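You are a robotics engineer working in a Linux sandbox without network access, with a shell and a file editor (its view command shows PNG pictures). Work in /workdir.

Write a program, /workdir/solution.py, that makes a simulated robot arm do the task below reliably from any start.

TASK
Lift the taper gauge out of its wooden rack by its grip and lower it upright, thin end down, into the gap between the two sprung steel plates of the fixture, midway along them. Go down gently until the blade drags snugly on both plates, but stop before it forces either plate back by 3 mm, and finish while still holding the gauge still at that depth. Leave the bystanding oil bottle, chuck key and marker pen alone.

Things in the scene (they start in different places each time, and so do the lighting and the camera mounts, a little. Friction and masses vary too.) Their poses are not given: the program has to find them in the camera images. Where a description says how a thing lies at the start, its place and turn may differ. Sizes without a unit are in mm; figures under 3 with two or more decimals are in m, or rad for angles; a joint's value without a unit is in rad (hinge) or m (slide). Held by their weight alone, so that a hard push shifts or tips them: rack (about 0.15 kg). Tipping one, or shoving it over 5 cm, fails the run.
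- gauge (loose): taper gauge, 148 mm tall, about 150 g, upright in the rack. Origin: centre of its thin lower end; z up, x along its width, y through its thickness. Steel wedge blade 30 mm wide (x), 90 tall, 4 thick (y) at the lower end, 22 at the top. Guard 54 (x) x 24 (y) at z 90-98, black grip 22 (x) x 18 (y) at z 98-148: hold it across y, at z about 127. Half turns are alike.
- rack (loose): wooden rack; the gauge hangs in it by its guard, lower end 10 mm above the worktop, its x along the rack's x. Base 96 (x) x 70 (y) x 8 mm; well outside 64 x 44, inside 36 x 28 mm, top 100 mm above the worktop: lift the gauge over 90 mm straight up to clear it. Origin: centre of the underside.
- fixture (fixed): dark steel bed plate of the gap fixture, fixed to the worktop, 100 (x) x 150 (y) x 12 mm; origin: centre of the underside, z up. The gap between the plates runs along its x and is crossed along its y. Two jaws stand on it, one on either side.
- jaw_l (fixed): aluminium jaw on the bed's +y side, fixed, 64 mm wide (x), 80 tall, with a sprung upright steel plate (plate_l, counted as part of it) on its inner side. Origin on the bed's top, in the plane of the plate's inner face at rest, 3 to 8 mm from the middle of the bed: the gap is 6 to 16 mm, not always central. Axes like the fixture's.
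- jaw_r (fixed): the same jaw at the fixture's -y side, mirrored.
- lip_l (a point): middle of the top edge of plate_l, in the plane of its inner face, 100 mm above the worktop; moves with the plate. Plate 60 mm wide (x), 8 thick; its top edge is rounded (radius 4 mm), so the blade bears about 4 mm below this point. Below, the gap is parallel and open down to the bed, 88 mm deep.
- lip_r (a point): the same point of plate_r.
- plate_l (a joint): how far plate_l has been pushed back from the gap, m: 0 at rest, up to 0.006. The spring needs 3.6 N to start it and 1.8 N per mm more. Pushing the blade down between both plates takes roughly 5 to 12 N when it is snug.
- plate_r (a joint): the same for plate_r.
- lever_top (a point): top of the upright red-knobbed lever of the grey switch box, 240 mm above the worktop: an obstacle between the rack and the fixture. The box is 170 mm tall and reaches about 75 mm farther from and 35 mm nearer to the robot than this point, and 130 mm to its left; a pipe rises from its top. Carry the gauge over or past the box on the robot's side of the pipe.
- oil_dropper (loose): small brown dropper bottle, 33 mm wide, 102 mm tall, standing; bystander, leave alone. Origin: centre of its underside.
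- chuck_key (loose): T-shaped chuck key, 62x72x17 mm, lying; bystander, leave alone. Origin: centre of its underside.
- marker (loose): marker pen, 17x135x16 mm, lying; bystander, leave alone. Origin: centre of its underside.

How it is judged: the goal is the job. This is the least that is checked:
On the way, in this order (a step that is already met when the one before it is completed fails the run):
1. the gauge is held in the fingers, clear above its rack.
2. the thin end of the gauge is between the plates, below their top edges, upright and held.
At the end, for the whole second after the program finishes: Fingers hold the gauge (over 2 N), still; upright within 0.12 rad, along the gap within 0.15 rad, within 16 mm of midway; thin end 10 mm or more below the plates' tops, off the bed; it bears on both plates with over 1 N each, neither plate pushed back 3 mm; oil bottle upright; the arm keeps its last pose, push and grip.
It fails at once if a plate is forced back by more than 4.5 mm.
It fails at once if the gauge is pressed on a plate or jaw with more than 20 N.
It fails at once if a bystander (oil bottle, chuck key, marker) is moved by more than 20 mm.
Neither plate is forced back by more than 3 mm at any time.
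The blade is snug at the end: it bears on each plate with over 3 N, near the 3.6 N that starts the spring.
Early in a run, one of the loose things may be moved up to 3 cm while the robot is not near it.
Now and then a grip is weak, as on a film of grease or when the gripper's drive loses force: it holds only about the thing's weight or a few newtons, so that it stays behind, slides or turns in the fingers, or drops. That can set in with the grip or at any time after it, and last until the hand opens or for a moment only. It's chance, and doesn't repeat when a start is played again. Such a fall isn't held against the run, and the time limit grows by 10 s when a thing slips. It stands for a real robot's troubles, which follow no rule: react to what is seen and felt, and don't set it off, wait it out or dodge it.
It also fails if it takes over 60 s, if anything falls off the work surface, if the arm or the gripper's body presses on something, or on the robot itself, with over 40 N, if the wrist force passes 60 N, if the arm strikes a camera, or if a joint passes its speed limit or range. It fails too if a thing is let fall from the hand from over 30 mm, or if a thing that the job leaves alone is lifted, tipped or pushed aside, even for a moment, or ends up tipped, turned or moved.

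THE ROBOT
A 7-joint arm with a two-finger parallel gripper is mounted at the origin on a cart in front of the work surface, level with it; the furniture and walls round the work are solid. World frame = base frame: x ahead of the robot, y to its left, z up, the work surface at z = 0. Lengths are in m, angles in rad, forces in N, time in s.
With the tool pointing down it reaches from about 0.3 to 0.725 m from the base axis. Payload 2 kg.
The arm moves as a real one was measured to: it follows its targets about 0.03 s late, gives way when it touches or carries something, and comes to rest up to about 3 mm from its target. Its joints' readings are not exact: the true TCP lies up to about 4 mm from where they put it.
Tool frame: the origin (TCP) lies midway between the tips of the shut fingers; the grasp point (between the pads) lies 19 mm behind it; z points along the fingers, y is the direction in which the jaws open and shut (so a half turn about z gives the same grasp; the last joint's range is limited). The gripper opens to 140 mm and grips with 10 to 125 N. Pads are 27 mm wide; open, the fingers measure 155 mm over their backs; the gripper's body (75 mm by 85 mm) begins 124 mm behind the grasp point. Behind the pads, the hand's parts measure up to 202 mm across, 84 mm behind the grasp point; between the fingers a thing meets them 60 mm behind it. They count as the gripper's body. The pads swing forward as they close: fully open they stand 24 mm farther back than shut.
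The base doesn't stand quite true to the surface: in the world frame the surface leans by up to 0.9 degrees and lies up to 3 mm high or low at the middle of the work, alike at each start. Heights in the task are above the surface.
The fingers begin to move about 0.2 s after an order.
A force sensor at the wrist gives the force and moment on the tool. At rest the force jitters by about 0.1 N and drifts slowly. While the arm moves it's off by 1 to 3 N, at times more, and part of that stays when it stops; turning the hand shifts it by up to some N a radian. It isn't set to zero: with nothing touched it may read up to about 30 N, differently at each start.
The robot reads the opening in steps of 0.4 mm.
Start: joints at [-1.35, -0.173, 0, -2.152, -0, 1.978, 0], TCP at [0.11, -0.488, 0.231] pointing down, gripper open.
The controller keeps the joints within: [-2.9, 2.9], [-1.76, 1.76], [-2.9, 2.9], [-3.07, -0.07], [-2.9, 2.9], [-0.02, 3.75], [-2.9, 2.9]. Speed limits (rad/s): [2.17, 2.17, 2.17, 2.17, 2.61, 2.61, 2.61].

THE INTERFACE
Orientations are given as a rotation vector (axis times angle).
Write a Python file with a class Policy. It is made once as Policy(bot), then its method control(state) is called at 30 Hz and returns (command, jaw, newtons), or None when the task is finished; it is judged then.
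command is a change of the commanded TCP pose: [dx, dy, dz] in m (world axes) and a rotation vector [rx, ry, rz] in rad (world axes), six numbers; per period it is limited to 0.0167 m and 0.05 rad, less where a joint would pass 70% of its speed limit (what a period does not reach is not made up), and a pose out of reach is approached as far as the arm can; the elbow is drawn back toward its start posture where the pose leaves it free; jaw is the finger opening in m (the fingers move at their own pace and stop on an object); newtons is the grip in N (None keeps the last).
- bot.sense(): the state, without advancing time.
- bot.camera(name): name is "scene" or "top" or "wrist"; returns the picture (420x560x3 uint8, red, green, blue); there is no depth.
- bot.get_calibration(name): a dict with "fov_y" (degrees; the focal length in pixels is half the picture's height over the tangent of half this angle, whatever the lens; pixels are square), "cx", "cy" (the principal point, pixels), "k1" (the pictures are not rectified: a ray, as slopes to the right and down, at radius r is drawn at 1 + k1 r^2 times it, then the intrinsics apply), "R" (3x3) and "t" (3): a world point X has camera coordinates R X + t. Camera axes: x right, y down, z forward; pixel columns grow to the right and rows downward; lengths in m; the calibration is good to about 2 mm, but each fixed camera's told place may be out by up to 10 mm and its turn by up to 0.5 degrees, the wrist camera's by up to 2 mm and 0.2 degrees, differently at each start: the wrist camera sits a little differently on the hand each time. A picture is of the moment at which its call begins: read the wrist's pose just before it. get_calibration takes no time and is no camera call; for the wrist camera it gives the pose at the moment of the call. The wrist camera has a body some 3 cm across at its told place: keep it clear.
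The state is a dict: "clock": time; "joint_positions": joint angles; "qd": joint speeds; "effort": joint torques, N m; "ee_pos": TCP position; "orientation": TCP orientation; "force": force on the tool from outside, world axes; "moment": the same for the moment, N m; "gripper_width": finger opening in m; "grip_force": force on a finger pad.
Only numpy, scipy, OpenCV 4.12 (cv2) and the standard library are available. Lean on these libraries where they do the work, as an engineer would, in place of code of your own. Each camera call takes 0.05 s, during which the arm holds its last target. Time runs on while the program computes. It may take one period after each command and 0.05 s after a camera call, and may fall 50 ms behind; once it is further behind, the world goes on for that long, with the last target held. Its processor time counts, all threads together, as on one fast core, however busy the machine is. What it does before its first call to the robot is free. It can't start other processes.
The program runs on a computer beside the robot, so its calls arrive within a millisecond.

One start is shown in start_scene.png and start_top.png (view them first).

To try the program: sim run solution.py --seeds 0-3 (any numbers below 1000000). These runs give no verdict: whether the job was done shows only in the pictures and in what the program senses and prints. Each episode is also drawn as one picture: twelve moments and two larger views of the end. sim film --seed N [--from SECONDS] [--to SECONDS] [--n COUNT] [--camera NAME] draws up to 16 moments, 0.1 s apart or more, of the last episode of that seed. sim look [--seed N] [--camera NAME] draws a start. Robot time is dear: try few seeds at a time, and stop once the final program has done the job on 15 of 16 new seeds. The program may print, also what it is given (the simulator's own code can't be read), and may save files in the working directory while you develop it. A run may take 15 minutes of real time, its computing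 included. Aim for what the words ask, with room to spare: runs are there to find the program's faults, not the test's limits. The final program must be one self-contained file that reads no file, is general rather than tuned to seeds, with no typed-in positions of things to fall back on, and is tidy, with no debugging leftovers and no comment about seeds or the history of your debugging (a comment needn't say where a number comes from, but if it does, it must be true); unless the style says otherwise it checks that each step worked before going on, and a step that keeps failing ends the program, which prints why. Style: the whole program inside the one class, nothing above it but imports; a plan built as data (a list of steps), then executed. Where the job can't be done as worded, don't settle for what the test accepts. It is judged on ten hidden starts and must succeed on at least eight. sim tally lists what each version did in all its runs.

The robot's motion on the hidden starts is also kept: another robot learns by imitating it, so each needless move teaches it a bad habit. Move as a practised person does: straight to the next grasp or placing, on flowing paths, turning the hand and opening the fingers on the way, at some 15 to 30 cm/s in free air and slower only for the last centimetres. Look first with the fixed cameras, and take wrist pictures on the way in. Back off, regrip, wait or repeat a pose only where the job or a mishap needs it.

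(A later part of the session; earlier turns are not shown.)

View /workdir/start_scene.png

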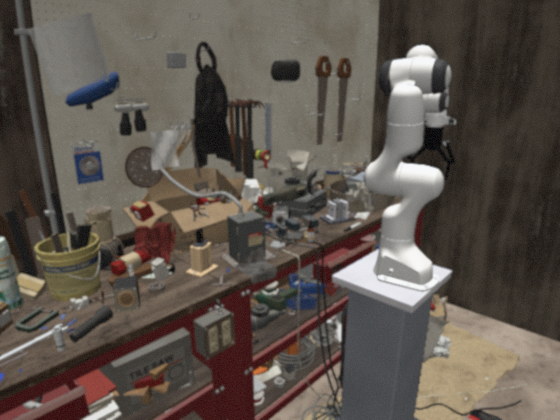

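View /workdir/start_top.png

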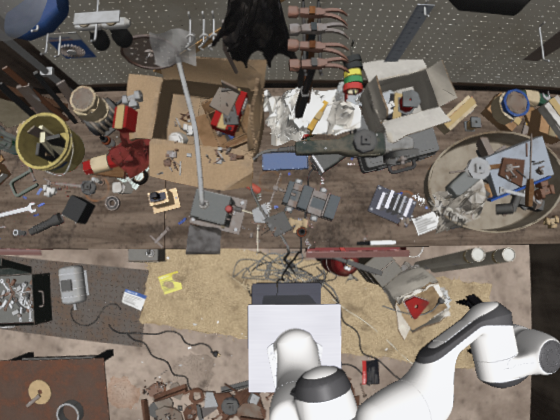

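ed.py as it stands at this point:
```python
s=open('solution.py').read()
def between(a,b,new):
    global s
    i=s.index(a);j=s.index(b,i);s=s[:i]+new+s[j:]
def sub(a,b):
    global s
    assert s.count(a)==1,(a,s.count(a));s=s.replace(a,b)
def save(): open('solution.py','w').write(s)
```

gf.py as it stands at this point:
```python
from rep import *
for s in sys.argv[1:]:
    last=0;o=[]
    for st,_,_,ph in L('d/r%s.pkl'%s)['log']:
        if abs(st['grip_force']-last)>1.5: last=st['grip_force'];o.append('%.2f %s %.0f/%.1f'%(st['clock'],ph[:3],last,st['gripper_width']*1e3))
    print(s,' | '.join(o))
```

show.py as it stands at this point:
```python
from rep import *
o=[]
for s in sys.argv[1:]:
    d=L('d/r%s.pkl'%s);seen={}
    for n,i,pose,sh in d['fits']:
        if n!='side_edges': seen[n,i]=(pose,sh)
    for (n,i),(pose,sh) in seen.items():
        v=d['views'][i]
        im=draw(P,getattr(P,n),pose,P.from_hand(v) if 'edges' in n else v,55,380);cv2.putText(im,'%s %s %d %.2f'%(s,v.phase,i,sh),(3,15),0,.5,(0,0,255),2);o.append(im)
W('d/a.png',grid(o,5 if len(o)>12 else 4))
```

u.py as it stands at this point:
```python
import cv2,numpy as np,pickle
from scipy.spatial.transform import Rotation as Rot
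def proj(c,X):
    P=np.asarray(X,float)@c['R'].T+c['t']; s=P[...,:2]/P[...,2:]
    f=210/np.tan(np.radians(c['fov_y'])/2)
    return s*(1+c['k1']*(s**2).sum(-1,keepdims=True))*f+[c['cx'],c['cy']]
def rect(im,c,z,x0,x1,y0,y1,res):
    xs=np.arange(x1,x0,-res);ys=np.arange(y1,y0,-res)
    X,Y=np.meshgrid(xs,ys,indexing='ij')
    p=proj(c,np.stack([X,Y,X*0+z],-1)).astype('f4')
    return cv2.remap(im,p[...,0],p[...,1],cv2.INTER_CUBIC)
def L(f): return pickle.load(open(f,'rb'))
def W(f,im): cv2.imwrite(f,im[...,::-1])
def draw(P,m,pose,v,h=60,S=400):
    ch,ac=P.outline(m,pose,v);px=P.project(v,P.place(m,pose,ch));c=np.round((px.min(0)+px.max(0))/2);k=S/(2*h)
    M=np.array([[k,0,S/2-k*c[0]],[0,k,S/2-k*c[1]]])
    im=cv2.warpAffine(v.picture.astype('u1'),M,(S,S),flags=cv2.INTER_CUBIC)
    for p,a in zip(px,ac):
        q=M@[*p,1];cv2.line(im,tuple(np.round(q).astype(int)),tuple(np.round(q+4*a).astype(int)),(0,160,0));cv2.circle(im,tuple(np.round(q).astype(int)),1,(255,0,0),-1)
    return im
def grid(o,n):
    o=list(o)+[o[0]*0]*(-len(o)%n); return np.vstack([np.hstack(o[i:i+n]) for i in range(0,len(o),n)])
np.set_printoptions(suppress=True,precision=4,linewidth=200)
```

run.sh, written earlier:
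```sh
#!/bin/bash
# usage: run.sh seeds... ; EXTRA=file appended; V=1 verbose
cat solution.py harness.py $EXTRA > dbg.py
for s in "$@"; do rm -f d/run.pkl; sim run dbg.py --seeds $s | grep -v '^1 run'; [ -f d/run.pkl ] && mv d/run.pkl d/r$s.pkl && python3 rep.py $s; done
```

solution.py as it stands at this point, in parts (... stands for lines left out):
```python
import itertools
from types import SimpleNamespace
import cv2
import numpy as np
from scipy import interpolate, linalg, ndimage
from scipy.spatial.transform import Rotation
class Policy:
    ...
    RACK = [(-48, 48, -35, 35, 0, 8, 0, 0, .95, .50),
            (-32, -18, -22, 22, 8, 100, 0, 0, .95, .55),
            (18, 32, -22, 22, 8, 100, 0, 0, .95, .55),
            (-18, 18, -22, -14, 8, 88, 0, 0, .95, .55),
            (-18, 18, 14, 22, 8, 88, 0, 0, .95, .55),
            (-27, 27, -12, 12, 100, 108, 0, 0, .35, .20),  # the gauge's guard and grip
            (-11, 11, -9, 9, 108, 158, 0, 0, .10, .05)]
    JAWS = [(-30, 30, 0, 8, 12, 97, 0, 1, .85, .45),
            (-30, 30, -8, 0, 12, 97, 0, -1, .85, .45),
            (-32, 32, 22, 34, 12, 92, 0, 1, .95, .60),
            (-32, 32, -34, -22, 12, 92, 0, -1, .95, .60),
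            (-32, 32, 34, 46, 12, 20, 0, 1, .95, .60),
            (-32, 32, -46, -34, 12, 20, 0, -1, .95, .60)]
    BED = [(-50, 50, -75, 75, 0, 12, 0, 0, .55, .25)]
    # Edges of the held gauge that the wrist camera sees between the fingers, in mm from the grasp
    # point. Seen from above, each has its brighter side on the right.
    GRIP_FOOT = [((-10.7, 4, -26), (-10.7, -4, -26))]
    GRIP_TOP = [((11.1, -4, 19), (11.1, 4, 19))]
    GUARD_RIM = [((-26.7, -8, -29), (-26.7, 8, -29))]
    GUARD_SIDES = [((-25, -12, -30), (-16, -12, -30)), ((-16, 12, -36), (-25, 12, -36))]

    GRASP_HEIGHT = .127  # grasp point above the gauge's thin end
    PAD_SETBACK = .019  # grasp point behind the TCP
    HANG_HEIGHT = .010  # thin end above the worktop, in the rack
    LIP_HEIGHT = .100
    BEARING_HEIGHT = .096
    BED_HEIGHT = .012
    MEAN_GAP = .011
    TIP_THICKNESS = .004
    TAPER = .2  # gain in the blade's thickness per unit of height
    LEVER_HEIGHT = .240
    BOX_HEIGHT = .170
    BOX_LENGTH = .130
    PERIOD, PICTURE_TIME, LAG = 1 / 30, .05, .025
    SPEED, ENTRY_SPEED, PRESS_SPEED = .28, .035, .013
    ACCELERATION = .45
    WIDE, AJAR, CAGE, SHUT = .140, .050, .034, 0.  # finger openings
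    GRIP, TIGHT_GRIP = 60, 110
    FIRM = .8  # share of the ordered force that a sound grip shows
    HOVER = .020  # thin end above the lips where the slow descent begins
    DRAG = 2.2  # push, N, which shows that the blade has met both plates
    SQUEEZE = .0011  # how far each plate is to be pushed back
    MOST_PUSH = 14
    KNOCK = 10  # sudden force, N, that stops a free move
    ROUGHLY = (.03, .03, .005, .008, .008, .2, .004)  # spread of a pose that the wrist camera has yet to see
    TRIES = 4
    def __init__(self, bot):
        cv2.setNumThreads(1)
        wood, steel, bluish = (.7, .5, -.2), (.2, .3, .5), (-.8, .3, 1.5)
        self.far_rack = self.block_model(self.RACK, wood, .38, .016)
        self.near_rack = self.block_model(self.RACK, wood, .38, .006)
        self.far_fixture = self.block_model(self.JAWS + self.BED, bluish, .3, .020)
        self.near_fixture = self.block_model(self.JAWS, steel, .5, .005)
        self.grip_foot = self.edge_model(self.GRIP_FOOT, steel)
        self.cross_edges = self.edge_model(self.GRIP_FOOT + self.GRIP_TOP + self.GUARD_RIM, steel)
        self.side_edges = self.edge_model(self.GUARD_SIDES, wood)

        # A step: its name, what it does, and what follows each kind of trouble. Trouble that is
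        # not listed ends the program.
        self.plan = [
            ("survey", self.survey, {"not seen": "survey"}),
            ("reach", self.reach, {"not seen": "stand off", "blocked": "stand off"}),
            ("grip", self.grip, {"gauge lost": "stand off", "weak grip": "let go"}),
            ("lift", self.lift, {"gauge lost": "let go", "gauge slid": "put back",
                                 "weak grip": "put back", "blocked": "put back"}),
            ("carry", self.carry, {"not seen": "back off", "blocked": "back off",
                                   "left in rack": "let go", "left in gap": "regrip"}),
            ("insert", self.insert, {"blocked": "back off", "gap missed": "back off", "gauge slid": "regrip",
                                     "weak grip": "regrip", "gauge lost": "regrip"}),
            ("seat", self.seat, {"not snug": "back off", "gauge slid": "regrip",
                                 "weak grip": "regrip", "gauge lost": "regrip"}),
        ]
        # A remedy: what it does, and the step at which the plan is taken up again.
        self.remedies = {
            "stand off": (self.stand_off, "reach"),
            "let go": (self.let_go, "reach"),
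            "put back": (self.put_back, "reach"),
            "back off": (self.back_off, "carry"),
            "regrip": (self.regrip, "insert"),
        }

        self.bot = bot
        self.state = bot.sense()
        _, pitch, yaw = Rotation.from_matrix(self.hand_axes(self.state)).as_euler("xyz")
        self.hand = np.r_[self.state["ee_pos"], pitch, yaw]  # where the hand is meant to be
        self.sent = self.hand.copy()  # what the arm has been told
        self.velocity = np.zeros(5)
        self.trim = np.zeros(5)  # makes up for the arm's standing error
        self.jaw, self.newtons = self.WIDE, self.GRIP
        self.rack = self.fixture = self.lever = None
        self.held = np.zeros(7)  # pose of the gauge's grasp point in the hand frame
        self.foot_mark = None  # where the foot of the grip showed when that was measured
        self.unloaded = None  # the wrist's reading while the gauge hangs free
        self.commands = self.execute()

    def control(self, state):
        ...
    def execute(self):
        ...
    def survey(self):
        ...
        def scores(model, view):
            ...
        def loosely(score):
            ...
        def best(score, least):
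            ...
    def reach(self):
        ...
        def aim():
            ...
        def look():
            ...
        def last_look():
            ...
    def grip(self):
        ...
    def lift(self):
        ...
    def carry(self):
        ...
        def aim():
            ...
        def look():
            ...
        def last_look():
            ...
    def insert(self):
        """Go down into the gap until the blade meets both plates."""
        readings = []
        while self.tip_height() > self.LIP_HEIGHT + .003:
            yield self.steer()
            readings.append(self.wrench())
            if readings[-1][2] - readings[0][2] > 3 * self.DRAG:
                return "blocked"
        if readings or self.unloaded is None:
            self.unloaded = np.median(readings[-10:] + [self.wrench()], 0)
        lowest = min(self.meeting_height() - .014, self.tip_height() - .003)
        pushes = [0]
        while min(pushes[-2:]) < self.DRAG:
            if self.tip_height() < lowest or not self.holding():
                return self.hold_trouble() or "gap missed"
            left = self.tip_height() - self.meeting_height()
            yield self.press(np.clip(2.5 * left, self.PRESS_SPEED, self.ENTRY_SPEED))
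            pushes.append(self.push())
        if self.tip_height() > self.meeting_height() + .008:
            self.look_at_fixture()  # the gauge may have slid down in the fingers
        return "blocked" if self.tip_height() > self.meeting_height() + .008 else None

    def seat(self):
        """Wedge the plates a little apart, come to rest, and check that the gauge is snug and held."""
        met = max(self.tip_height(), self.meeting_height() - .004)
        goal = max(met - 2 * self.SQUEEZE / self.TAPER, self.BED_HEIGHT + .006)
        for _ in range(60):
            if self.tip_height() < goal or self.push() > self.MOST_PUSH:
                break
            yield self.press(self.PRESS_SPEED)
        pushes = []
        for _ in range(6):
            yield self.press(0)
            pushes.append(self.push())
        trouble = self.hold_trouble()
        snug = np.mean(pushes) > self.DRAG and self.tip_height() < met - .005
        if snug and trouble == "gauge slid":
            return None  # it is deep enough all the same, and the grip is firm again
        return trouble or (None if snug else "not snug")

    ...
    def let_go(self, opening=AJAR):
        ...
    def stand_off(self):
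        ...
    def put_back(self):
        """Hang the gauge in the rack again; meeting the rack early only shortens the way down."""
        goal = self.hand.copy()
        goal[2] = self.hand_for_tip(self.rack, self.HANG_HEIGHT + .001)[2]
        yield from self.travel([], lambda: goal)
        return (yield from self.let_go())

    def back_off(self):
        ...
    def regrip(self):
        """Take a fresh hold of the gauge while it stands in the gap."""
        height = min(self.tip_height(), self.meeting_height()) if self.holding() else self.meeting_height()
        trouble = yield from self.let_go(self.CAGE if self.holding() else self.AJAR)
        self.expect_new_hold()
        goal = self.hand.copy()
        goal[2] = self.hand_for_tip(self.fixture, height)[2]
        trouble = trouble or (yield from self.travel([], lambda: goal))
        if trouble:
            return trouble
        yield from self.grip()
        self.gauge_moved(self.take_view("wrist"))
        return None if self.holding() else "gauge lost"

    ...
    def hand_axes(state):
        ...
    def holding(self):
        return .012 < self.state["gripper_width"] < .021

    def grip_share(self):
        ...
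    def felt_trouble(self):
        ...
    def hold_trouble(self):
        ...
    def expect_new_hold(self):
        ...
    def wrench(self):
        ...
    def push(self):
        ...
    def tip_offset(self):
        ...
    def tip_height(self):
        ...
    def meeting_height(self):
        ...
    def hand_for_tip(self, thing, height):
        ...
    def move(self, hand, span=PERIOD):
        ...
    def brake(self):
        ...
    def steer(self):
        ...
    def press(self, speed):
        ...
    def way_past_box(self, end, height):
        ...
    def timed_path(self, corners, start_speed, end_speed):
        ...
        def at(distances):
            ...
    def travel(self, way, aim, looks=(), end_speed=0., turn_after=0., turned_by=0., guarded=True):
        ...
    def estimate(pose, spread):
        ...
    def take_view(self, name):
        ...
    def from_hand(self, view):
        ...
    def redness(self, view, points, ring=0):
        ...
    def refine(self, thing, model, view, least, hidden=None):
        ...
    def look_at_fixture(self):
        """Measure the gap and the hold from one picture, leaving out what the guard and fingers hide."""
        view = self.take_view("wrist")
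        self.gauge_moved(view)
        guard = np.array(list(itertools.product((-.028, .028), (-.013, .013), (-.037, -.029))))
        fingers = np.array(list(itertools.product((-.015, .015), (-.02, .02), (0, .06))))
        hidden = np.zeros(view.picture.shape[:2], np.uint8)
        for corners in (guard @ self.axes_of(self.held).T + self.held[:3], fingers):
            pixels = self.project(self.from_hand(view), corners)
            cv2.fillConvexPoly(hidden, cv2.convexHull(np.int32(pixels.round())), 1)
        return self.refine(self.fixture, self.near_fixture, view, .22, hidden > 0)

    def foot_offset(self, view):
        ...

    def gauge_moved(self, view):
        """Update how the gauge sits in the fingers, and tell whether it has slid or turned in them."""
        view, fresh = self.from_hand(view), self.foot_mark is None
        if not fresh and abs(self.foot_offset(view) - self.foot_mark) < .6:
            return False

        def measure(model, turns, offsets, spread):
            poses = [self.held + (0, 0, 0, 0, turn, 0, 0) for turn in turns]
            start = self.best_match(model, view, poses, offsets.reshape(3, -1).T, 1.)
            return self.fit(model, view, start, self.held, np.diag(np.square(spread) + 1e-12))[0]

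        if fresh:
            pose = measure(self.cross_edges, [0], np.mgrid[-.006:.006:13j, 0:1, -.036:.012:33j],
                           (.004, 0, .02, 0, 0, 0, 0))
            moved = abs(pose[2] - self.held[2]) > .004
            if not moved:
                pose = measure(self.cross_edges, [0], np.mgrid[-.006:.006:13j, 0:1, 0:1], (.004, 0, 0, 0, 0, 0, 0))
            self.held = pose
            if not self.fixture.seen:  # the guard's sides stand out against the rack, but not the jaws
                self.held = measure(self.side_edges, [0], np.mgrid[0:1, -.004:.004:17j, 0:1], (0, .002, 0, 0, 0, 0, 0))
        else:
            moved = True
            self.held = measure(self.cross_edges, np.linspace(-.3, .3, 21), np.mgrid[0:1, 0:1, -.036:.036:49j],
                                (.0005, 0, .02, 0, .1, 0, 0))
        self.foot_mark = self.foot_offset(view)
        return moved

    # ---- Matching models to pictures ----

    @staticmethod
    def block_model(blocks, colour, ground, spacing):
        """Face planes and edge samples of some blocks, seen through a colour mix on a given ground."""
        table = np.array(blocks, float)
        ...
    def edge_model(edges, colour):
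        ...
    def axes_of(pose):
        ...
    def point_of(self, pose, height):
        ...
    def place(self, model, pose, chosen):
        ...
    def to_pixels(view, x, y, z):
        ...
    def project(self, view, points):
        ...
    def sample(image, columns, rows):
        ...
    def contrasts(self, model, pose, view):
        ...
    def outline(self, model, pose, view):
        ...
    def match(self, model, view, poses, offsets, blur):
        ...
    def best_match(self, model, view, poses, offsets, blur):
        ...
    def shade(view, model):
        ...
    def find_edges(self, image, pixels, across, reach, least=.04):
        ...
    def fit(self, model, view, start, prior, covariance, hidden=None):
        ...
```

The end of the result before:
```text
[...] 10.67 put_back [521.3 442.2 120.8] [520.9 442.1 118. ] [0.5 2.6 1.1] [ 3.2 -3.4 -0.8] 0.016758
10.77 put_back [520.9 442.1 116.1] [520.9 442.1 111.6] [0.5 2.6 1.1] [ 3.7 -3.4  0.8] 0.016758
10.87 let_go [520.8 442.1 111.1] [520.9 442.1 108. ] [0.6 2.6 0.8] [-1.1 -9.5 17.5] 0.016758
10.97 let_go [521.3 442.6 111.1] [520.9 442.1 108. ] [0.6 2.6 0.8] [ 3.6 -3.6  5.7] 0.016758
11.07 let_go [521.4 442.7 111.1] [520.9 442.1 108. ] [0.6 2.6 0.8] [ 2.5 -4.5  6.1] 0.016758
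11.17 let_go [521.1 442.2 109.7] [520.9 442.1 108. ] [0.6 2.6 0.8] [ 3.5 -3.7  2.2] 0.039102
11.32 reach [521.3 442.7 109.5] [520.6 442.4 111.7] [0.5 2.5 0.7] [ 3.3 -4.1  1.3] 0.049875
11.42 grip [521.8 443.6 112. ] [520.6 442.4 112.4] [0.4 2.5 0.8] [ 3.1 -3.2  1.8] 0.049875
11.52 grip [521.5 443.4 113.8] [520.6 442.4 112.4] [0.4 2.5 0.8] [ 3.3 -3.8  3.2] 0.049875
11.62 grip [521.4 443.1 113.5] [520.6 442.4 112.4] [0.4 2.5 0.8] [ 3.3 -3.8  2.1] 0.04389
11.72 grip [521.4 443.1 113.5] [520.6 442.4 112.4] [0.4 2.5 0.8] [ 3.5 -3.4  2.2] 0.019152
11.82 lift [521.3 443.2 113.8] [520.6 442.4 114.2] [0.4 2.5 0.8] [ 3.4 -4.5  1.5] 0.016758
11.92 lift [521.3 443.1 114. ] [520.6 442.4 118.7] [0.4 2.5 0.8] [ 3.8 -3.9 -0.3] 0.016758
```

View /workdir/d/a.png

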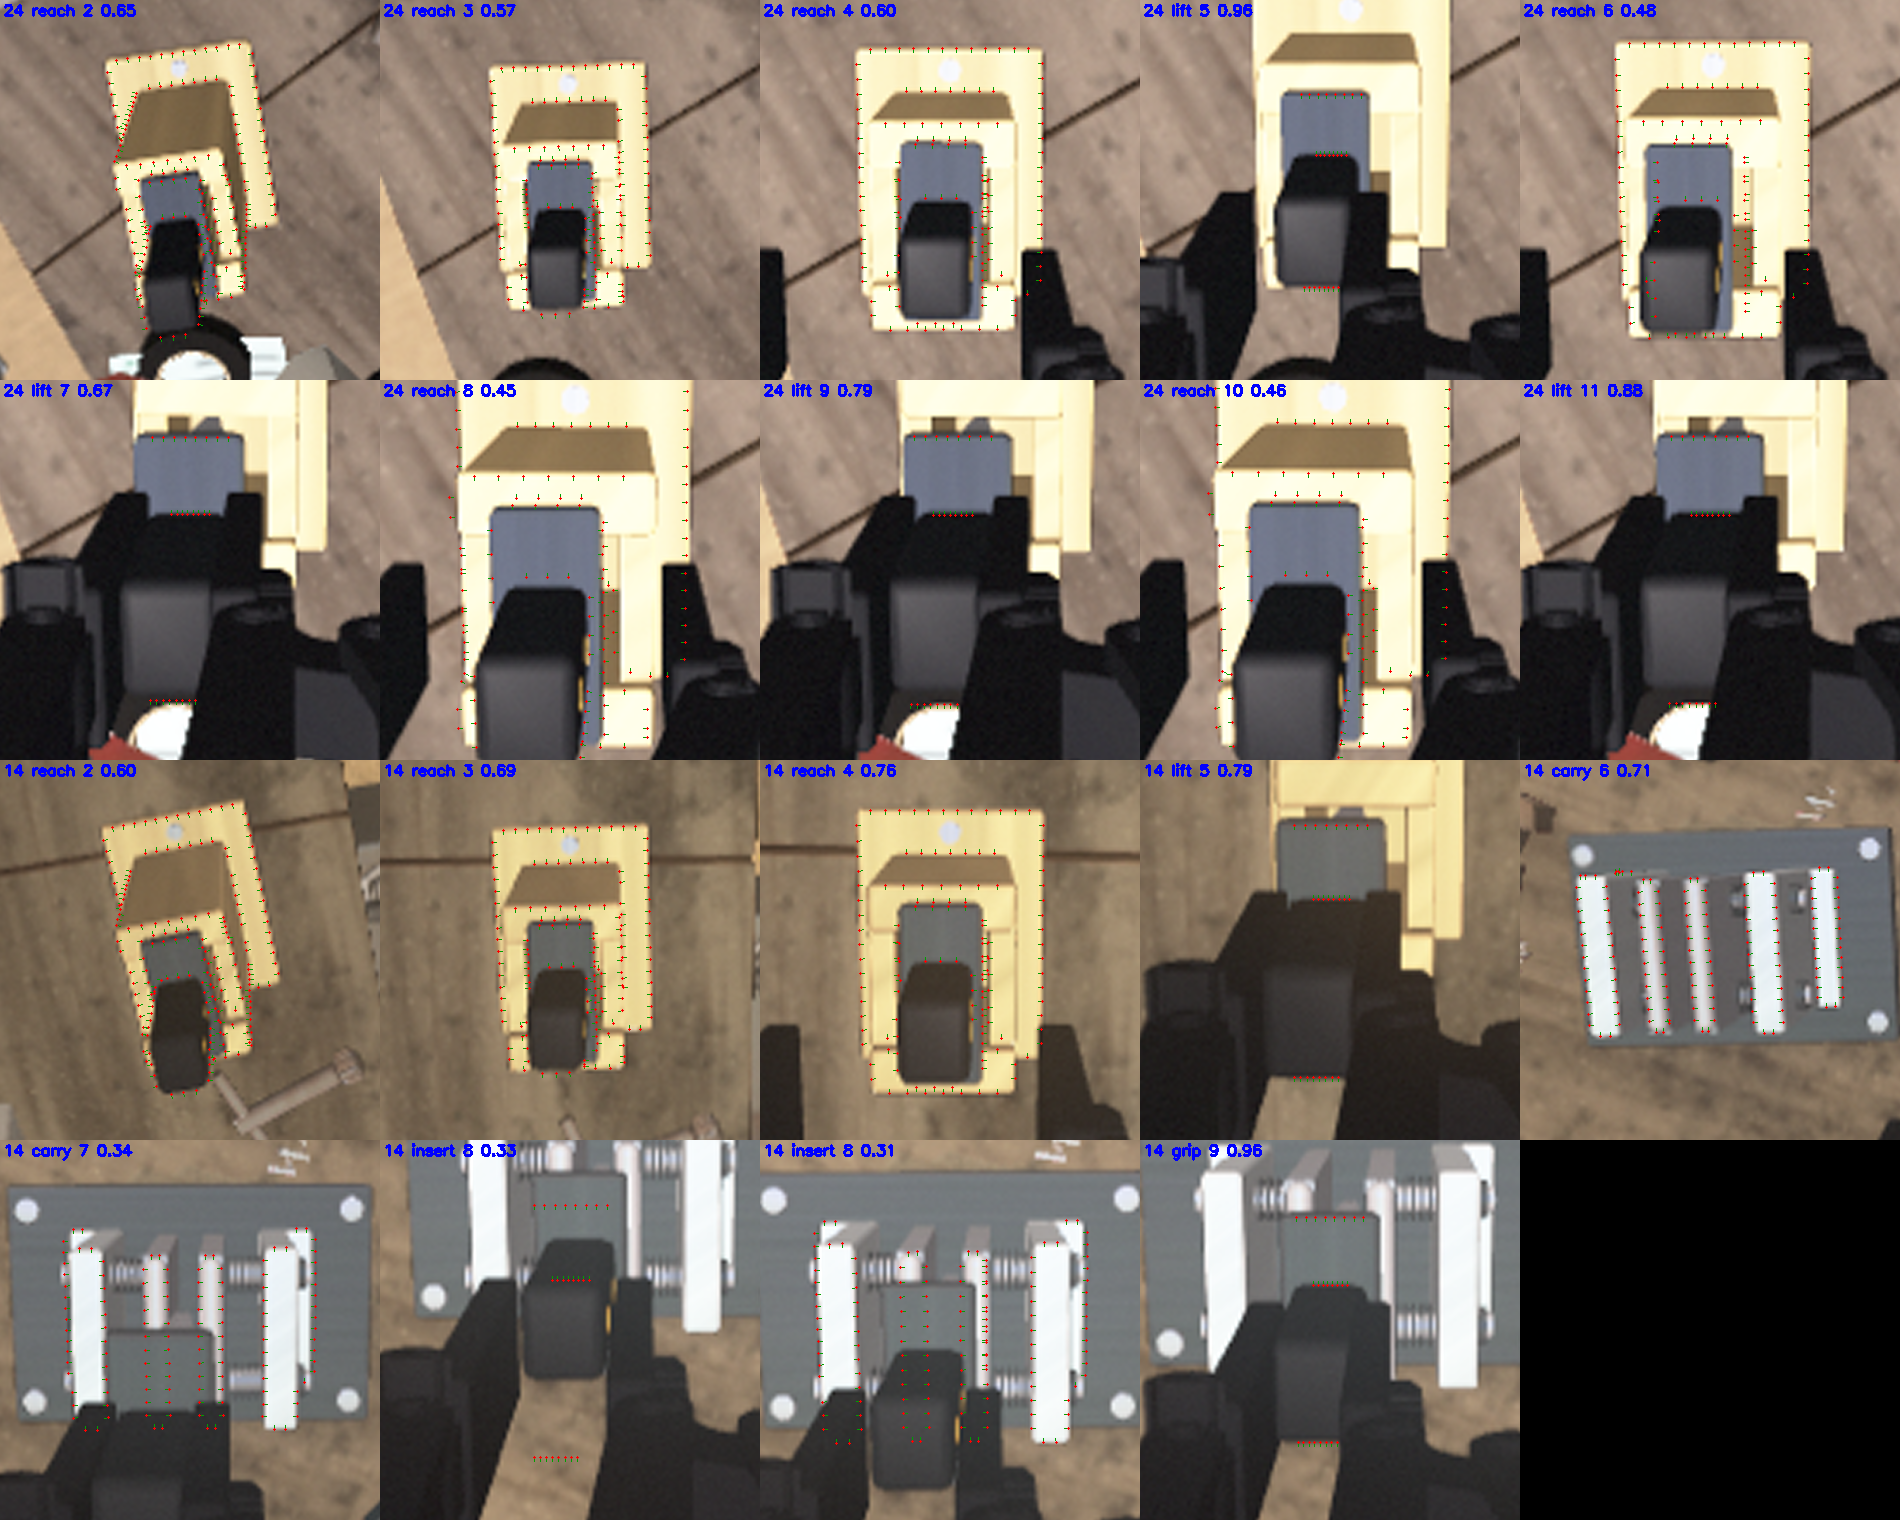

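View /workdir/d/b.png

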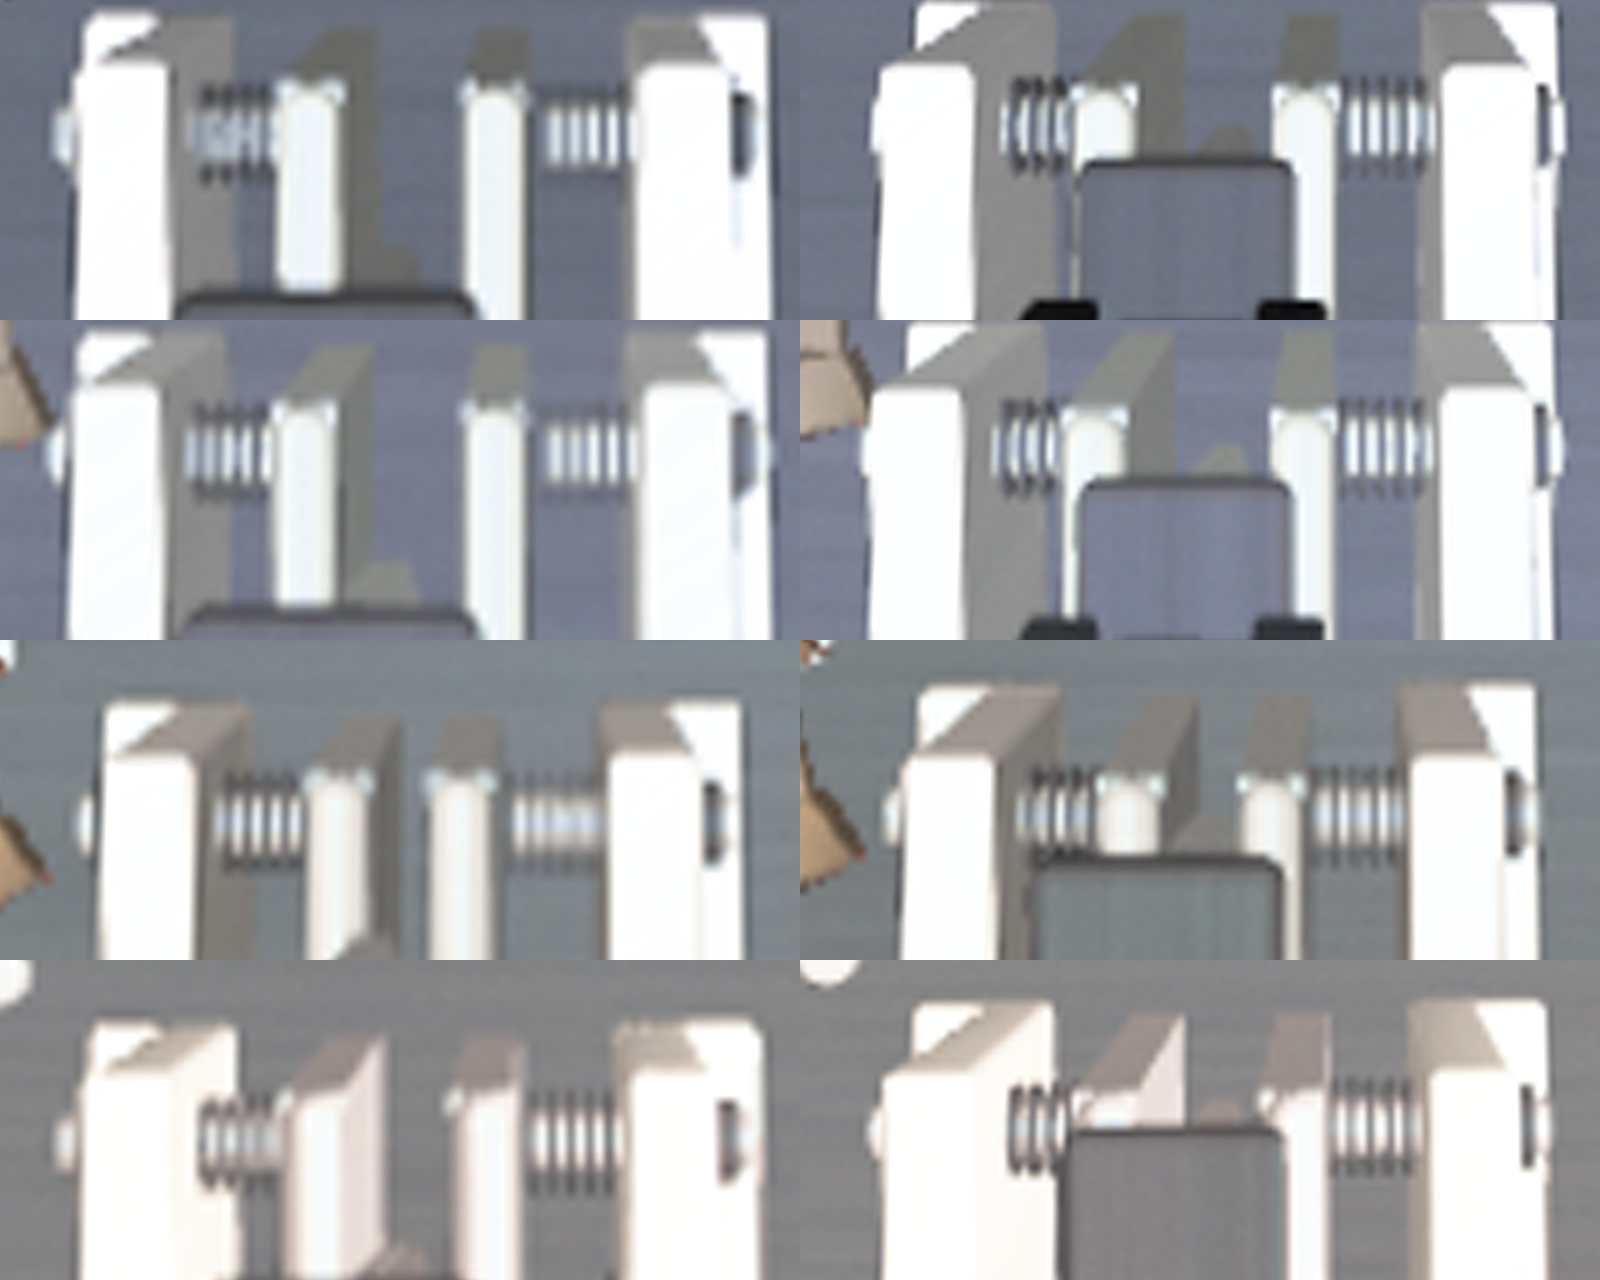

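```bash
cd /workdir; python3 - <<'E'
from ed import *
sub("GRIP_TOP = [((11.1, -4, 19), (11.1, 4, 19))]","GRIP_TOP = [((-10.1, -4, 20.5), (-10.1, 4, 20.5)), ((11.1, -4, 19), (11.1, 4, 19))]")
between("        def measure(model","        self.foot_mark = self.foot_offset",'''        def measure(model, turns, offsets, spread):
            poses = [self.held + (0, 0, 0, 0, turn, 0, 0) for turn in turns]
            start = self.best_match(model, view, poses, offsets.reshape(3, -1).T, 1.)
            pose, _, share = self.fit(model, view, start, self.held, np.diag(np.square(spread) + 1e-12))
            return pose, share

        if fresh:  # the gauge is upright, and as high in the fingers as intended unless it is plainly lower
            usual, usual_share = measure(self.cross_edges, [0], np.mgrid[-.006:.006:13j, 0:1, 0:1],
                                         (.004, 0, 0, 0, 0, 0, 0))
            lower, lower_share = measure(self.cross_edges, [0], np.mgrid[-.005:.005:11j, 0:1, -.048:0:33j],
                                         (.004, 0, .02, 0, 0, 0, 0))
            moved = lower[2] < usual[2] - .004 and lower_share > usual_share + .1
            self.held = lower if moved else usual
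            if not (moved or self.fixture.seen):  # the guard's sides stand out against the rack, not the jaws
                centred, share = measure(self.side_edges, [0], np.mgrid[0:1, -.004:.004:17j, 0:1],
                                         (0, .002, 0, 0, 0, 0, 0))
                self.held = centred if share > .4 else self.held
        else:
            moved = True
            slides = np.mgrid[0:1, 0:1, -.030 - self.held[2]:.030 - self.held[2]:41j]
            self.held, _ = measure(self.cross_edges, np.linspace(-.3, .3, 21), slides, (.0005, 0, .02, 0, .1, 0, 0))
''')
sub(".012 < self.state",".006 < self.state")
sub("self.HANG_HEIGHT + .001","self.HANG_HEIGHT + .002")
sub("or self.push() > self.MOST_PUSH:","or self.push() > self.MOST_PUSH or not self.holding():")
sub('''        return "blocked" if self.tip_height() > self.meeting_height() + .008 else None
''','''            if self.tip_height() > self.meeting_height() + .008:
                return "blocked"
        return "gauge slid" if self.held[2] < self.PAD_SETBACK - .012 else None  # too near the fingertips
''')
sub('''        goal = self.hand.copy()
        goal[2] = self.hand_for_tip(self.fixture, height)[2]
''','''        goal = self.hand_for_tip(self.fixture, height)
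''')
save()
E
EXTRA=i1.py ./run.sh 24 | grep -v drawn;EXTRA=i2.py ./run.sh 33 | grep -v drawn;V=1 EXTRA=i3.py ./run.sh 14 | grep -v drawn
sed "s/COND/s.phase=='carry' and s.hand[1]<0/;s/>N+/>3+/;s/<=N/<=3/" inj.tmpl > i4.py; V=1 EXTRA=i4.py ./run.sh 15 | grep -v drawn;  python3 gf.py 24 33 14 15; python3 show.py 14 15
python3 - <<'E'
from u import *
import glob
for f in sorted(glob.glob('d/r*.pkl')): print(f,[round(float(x[3]),2) for x in L(f)['fits'] if x[0]=='near_fixture'],end='; ')
E
```

View /workdir/d/a.png

```text
seed 24: ran (19.39 s, 0.76 s of it while the program computed)
  peaks (forces smoothed over 0.04 s; joint_speed as a share of its limit): {'wrist_N': 6.44, 'joint_speed': 0.61}
  printed:
    Step 'lift': weak grip; going on with 'put back'.
    7.24 STEP lift weak grip  w 0.0172 g 40.0
    16.52 STEP insert None tip 64.6 expected 65.6 gap 10.1 push 2.4 w 0.016758 g 58.6
    17.89 STEP seat None tip 52.5 expected 65.6 gap 10.1 push 7.8 w 0.016758 g 59.2
    end F [-0.2  0.1  7.9] M [ 0.07  0.14 -0.01] max Mx in insert 0.09 tilt 0.003 min grip 40.0
seed 33: ran (20.32 s, 0.76 s of it while the program computed)
  peaks (forces smoothed over 0.04 s; joint_speed as a share of its limit): {'wrist_N': 6.31, 'joint_speed': 0.63}
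  printed:
    Step 'lift': gauge slid; going on with 'put back'.
    7.28 STEP lift gauge slid  w 0.012768 g 109.6
    17.73 STEP insert None tip 45.8 expected 51.8 gap 12.8 push 2.9 w 0.016758 g 58.7
    18.82 STEP seat None tip 36.1 expected 51.8 gap 12.8 push 7.1 w 0.016758 g 59.1
    end F [-0.4  0.1  7. ] M [0.01 0.22 0.05] max Mx in insert 0.07 tilt 0.003 min grip 40.0
seed 14: ran (17.67 s, 0.83 s of it while the program computed)
  peaks (forces smoothed over 0.04 s; joint_speed as a share of its limit): {'wrist_N': 7.31, 'joint_speed': 0.46}
  printed:
    Step 'insert': gauge slid; going on with 'regrip'.
    Step 'seat': weak grip; going on with 'regrip'.
    0.97 STEP survey None (array([0.422 , 0.488 , 1.5708]), array([ 0.446 , -0.256 ,  0.2618]), array([0.454, 0.212, 0.23 ])) w 0.140049 g 0.0
    4.63   fit near_rack 2 [ 0.4291  0.4822 -0.0086 -0.0055  0.0059  1.5839  0.011 ] 0.60
    5.05   fit near_rack 3 [ 0.4283  0.4819 -0.0074 -0.0053  0.0066  1.5919  0.011 ] 0.69
    5.57   fit near_rack 4 [ 0.4279  0.4815 -0.0048 -0.0073  0.0053  1.5917  0.011 ] 0.79
    6.38 STEP reach None  w 0.049875 g 0.0
    6.78 STEP grip None  w 0.016758 g 58.8
    7.32   fit cross_edges 5 [ 0.0012  0.      0.019  -0.     -0.      0.      0.    ] 0.44
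    7.32   fit cross_edges 5 [ 0.0013  0.      0.0183 -0.      0.      0.      0.    ] 0.59
    7.32   fit side_edges 5 [ 0.0012 -0.0001  0.019   0.     -0.      0.      0.    ] 0.94
    7.47 STEP lift None  w 0.016758 g 58.9
    10.40   fit cross_edges 6 [ 0.0008 -0.0001  0.0207  0.     -0.0034  0.      0.    ] 0.84
    10.40   fit near_fixture 6 [ 0.4462 -0.2677 -0.0025 -0.0111 -0.0015  0.3524  0.0104] 0.69
    11.45   fit near_fixture 7 [ 0.447  -0.2659 -0.0022 -0.0123  0.0003  0.3581  0.0104] 0.30
    11.60 STEP carry None  w 0.016758 g 58.8
    12.47   fit cross_edges 8 [ 0.0006 -0.0001 -0.0214  0.      0.0028  0.      0.    ] 0.78
    12.47   fit near_fixture 8 [ 0.4465 -0.2658 -0.003  -0.0126  0.0004  0.3577  0.0104] 0.35
    12.47 STEP insert gauge slid tip 51.4 expected 63.9 gap 10.4 push 2.6 w 0.0172 g 40.0
    12.82 STEP let_go None  w 0.033117 g 0.0
    13.82 STEP grip None  w 0.016359 g 60.1
    13.82   fit cross_edges 9 [ 0.0005 -0.0001  0.019   0.      0.      0.      0.    ] 0.78
    13.82   fit cross_edges 9 [ 0.0002 -0.0001  0.0199  0.      0.      0.      0.    ] 0.81
    13.82 STEP regrip None  w 0.016359 g 60.1
    13.93 STEP insert None tip 51.4 expected 63.9 gap 10.4 push 3.6 w 0.016359 g 60.0
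    14.40   fit cross_edges 10 [ 0.0004 -0.0001  0.0239  0.      0.0006  0.      0.    ] 0.59
    14.40 STEP seat weak grip tip 52.0 expected 63.9 gap 10.4 push 1.5 w 0.017955 g 4.7
    14.72 STEP let_go None  w 0.031521 g 0.0
    15.25 STEP grip None  w 0.016359 g 60.8
    15.25   fit cross_edges 11 [-0.0002 -0.0001  0.019   0.      0.      0.      0.    ] 0.88
    15.25   fit cross_edges 11 [-0.0004 -0.0001  0.0197  0.     -0.      0.      0.    ] 0.84
    15.25 STEP regrip None  w 0.016359 g 60.8
    15.37 STEP insert None tip 52.6 expected 63.9 gap 10.4 push 3.7 w 0.016359 g 60.6
    16.17 STEP seat None tip 48.1 expected 63.9 gap 10.4 push 9.2 w 0.016359 g 61.3
    end F [-0.3  0.3  9.2] M [0.1  0.16 0.01] max Mx in insert 0.25 tilt 0.003 min grip 4.7
seed 15: ran (11.43 s, 0.82 s of it while the program computed)
  peaks (forces smoothed over 0.04 s; joint_speed as a share of its limit): {'wrist_N': 2.96, 'joint_speed': 0.56}
  printed:
    Giving up at step 'carry', try 1: gauge lost.
    0.95 STEP survey None (array([0.502, 0.412, 1.309]), array([ 0.474 , -0.34  , -0.5236]), array([0.458, 0.204, 0.23 ])) w 0.140049 g 0.0
    4.48   fit near_rack 2 [ 0.5095  0.4133 -0.0057 -0.0054  0.0044  1.4136  0.011 ] 0.40
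    4.90   fit near_rack 3 [ 0.5088  0.4103 -0.0033 -0.0064  0.0013  1.4108  0.011 ] 0.48
    5.42   fit near_rack 4 [ 0.5066  0.4085 -0.0003 -0.0091 -0.0028  1.4057  0.011 ] 0.66
    6.23 STEP reach None  w 0.049875 g 0.0
    6.63 STEP grip None  w 0.016359 g 59.1
    7.17   fit cross_edges 5 [-0.0004  0.      0.019   0.     -0.     -0.      0.    ] 0.50
    7.17   fit cross_edges 5 [-0.0001  0.      0.0176  0.      0.     -0.      0.    ] 0.53
    7.17   fit side_edges 5 [-0.0004 -0.003   0.019  -0.      0.      0.      0.    ] 0.75
    7.32 STEP lift None  w 0.016359 g 59.1
    9.82 STEP carry gauge lost  w 0.000798 g 0.0
24 6.67 gri 59/16.8 | 6.94 lif 40/17.2 | 7.59 put 0/15.2 | 9.31 gri 58/16.8
33 6.67 gri 2/19.6 | 6.71 gri 58/16.8 | 6.97 lif 40/17.2 | 7.11 lif 43/16.0 | 7.14 lif 110/12.8 | 8.46 let 0/18.8 | 9.47 gri 58/16.8
14 6.72 gri 2/19.6 | 6.75 gri 59/16.8 | 12.33 ins 40/17.2 | 12.55 let 63/13.2 | 12.75 let 0/19.2 | 13.78 gri 59/16.4 | 14.03 sea 34/17.2 | 14.07 sea 10/18.0 | 14.10 sea 6/18.0 | 14.68 let 0/23.9 | 15.22 gri 60/16.4
15 6.57 gri 3/19.6 | 6.60 gri 59/16.4 | 9.65 car 40/17.2 | 9.75 car 0/15.2
d/r0.pkl [0.72, 0.53, 0.5]; d/r1.pkl [0.69, 0.78, 0.39]; d/r10.pkl [0.62, 0.46]; d/r11.pkl [0.42, 0.45]; d/r12.pkl [0.72, 0.44]; d/r13.pkl [0.65, 0.41]; d/r14.pkl [0.69, 0.3, 0.35]; d/r15.pkl []; d/r18.pkl [0.42, 0.44]; d/r2.pkl [0.58, 0.3, 0.5]; d/r20.pkl [0.56, 0.27]; d/r23.pkl [0.28, 0.28]; d/r24.pkl [0.79, 0.45]; d/r3.pkl [0.76, 0.45, 0.45, 0.39]; d/r31.pkl [0.78, 0.64, 0.43]; d/r33.pkl [0.49, 0.45]; d/r4.pkl [0.31, 0.38]; d/r5.pkl [0.6, 0.39]; d/r6.pkl [0.76, 0.39]; d/r7.pkl [0.77, 0.7, 0.43]; d/r8.pkl [0.84, 0.43]; d/r9.pkl [0.8, 0.49];
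```

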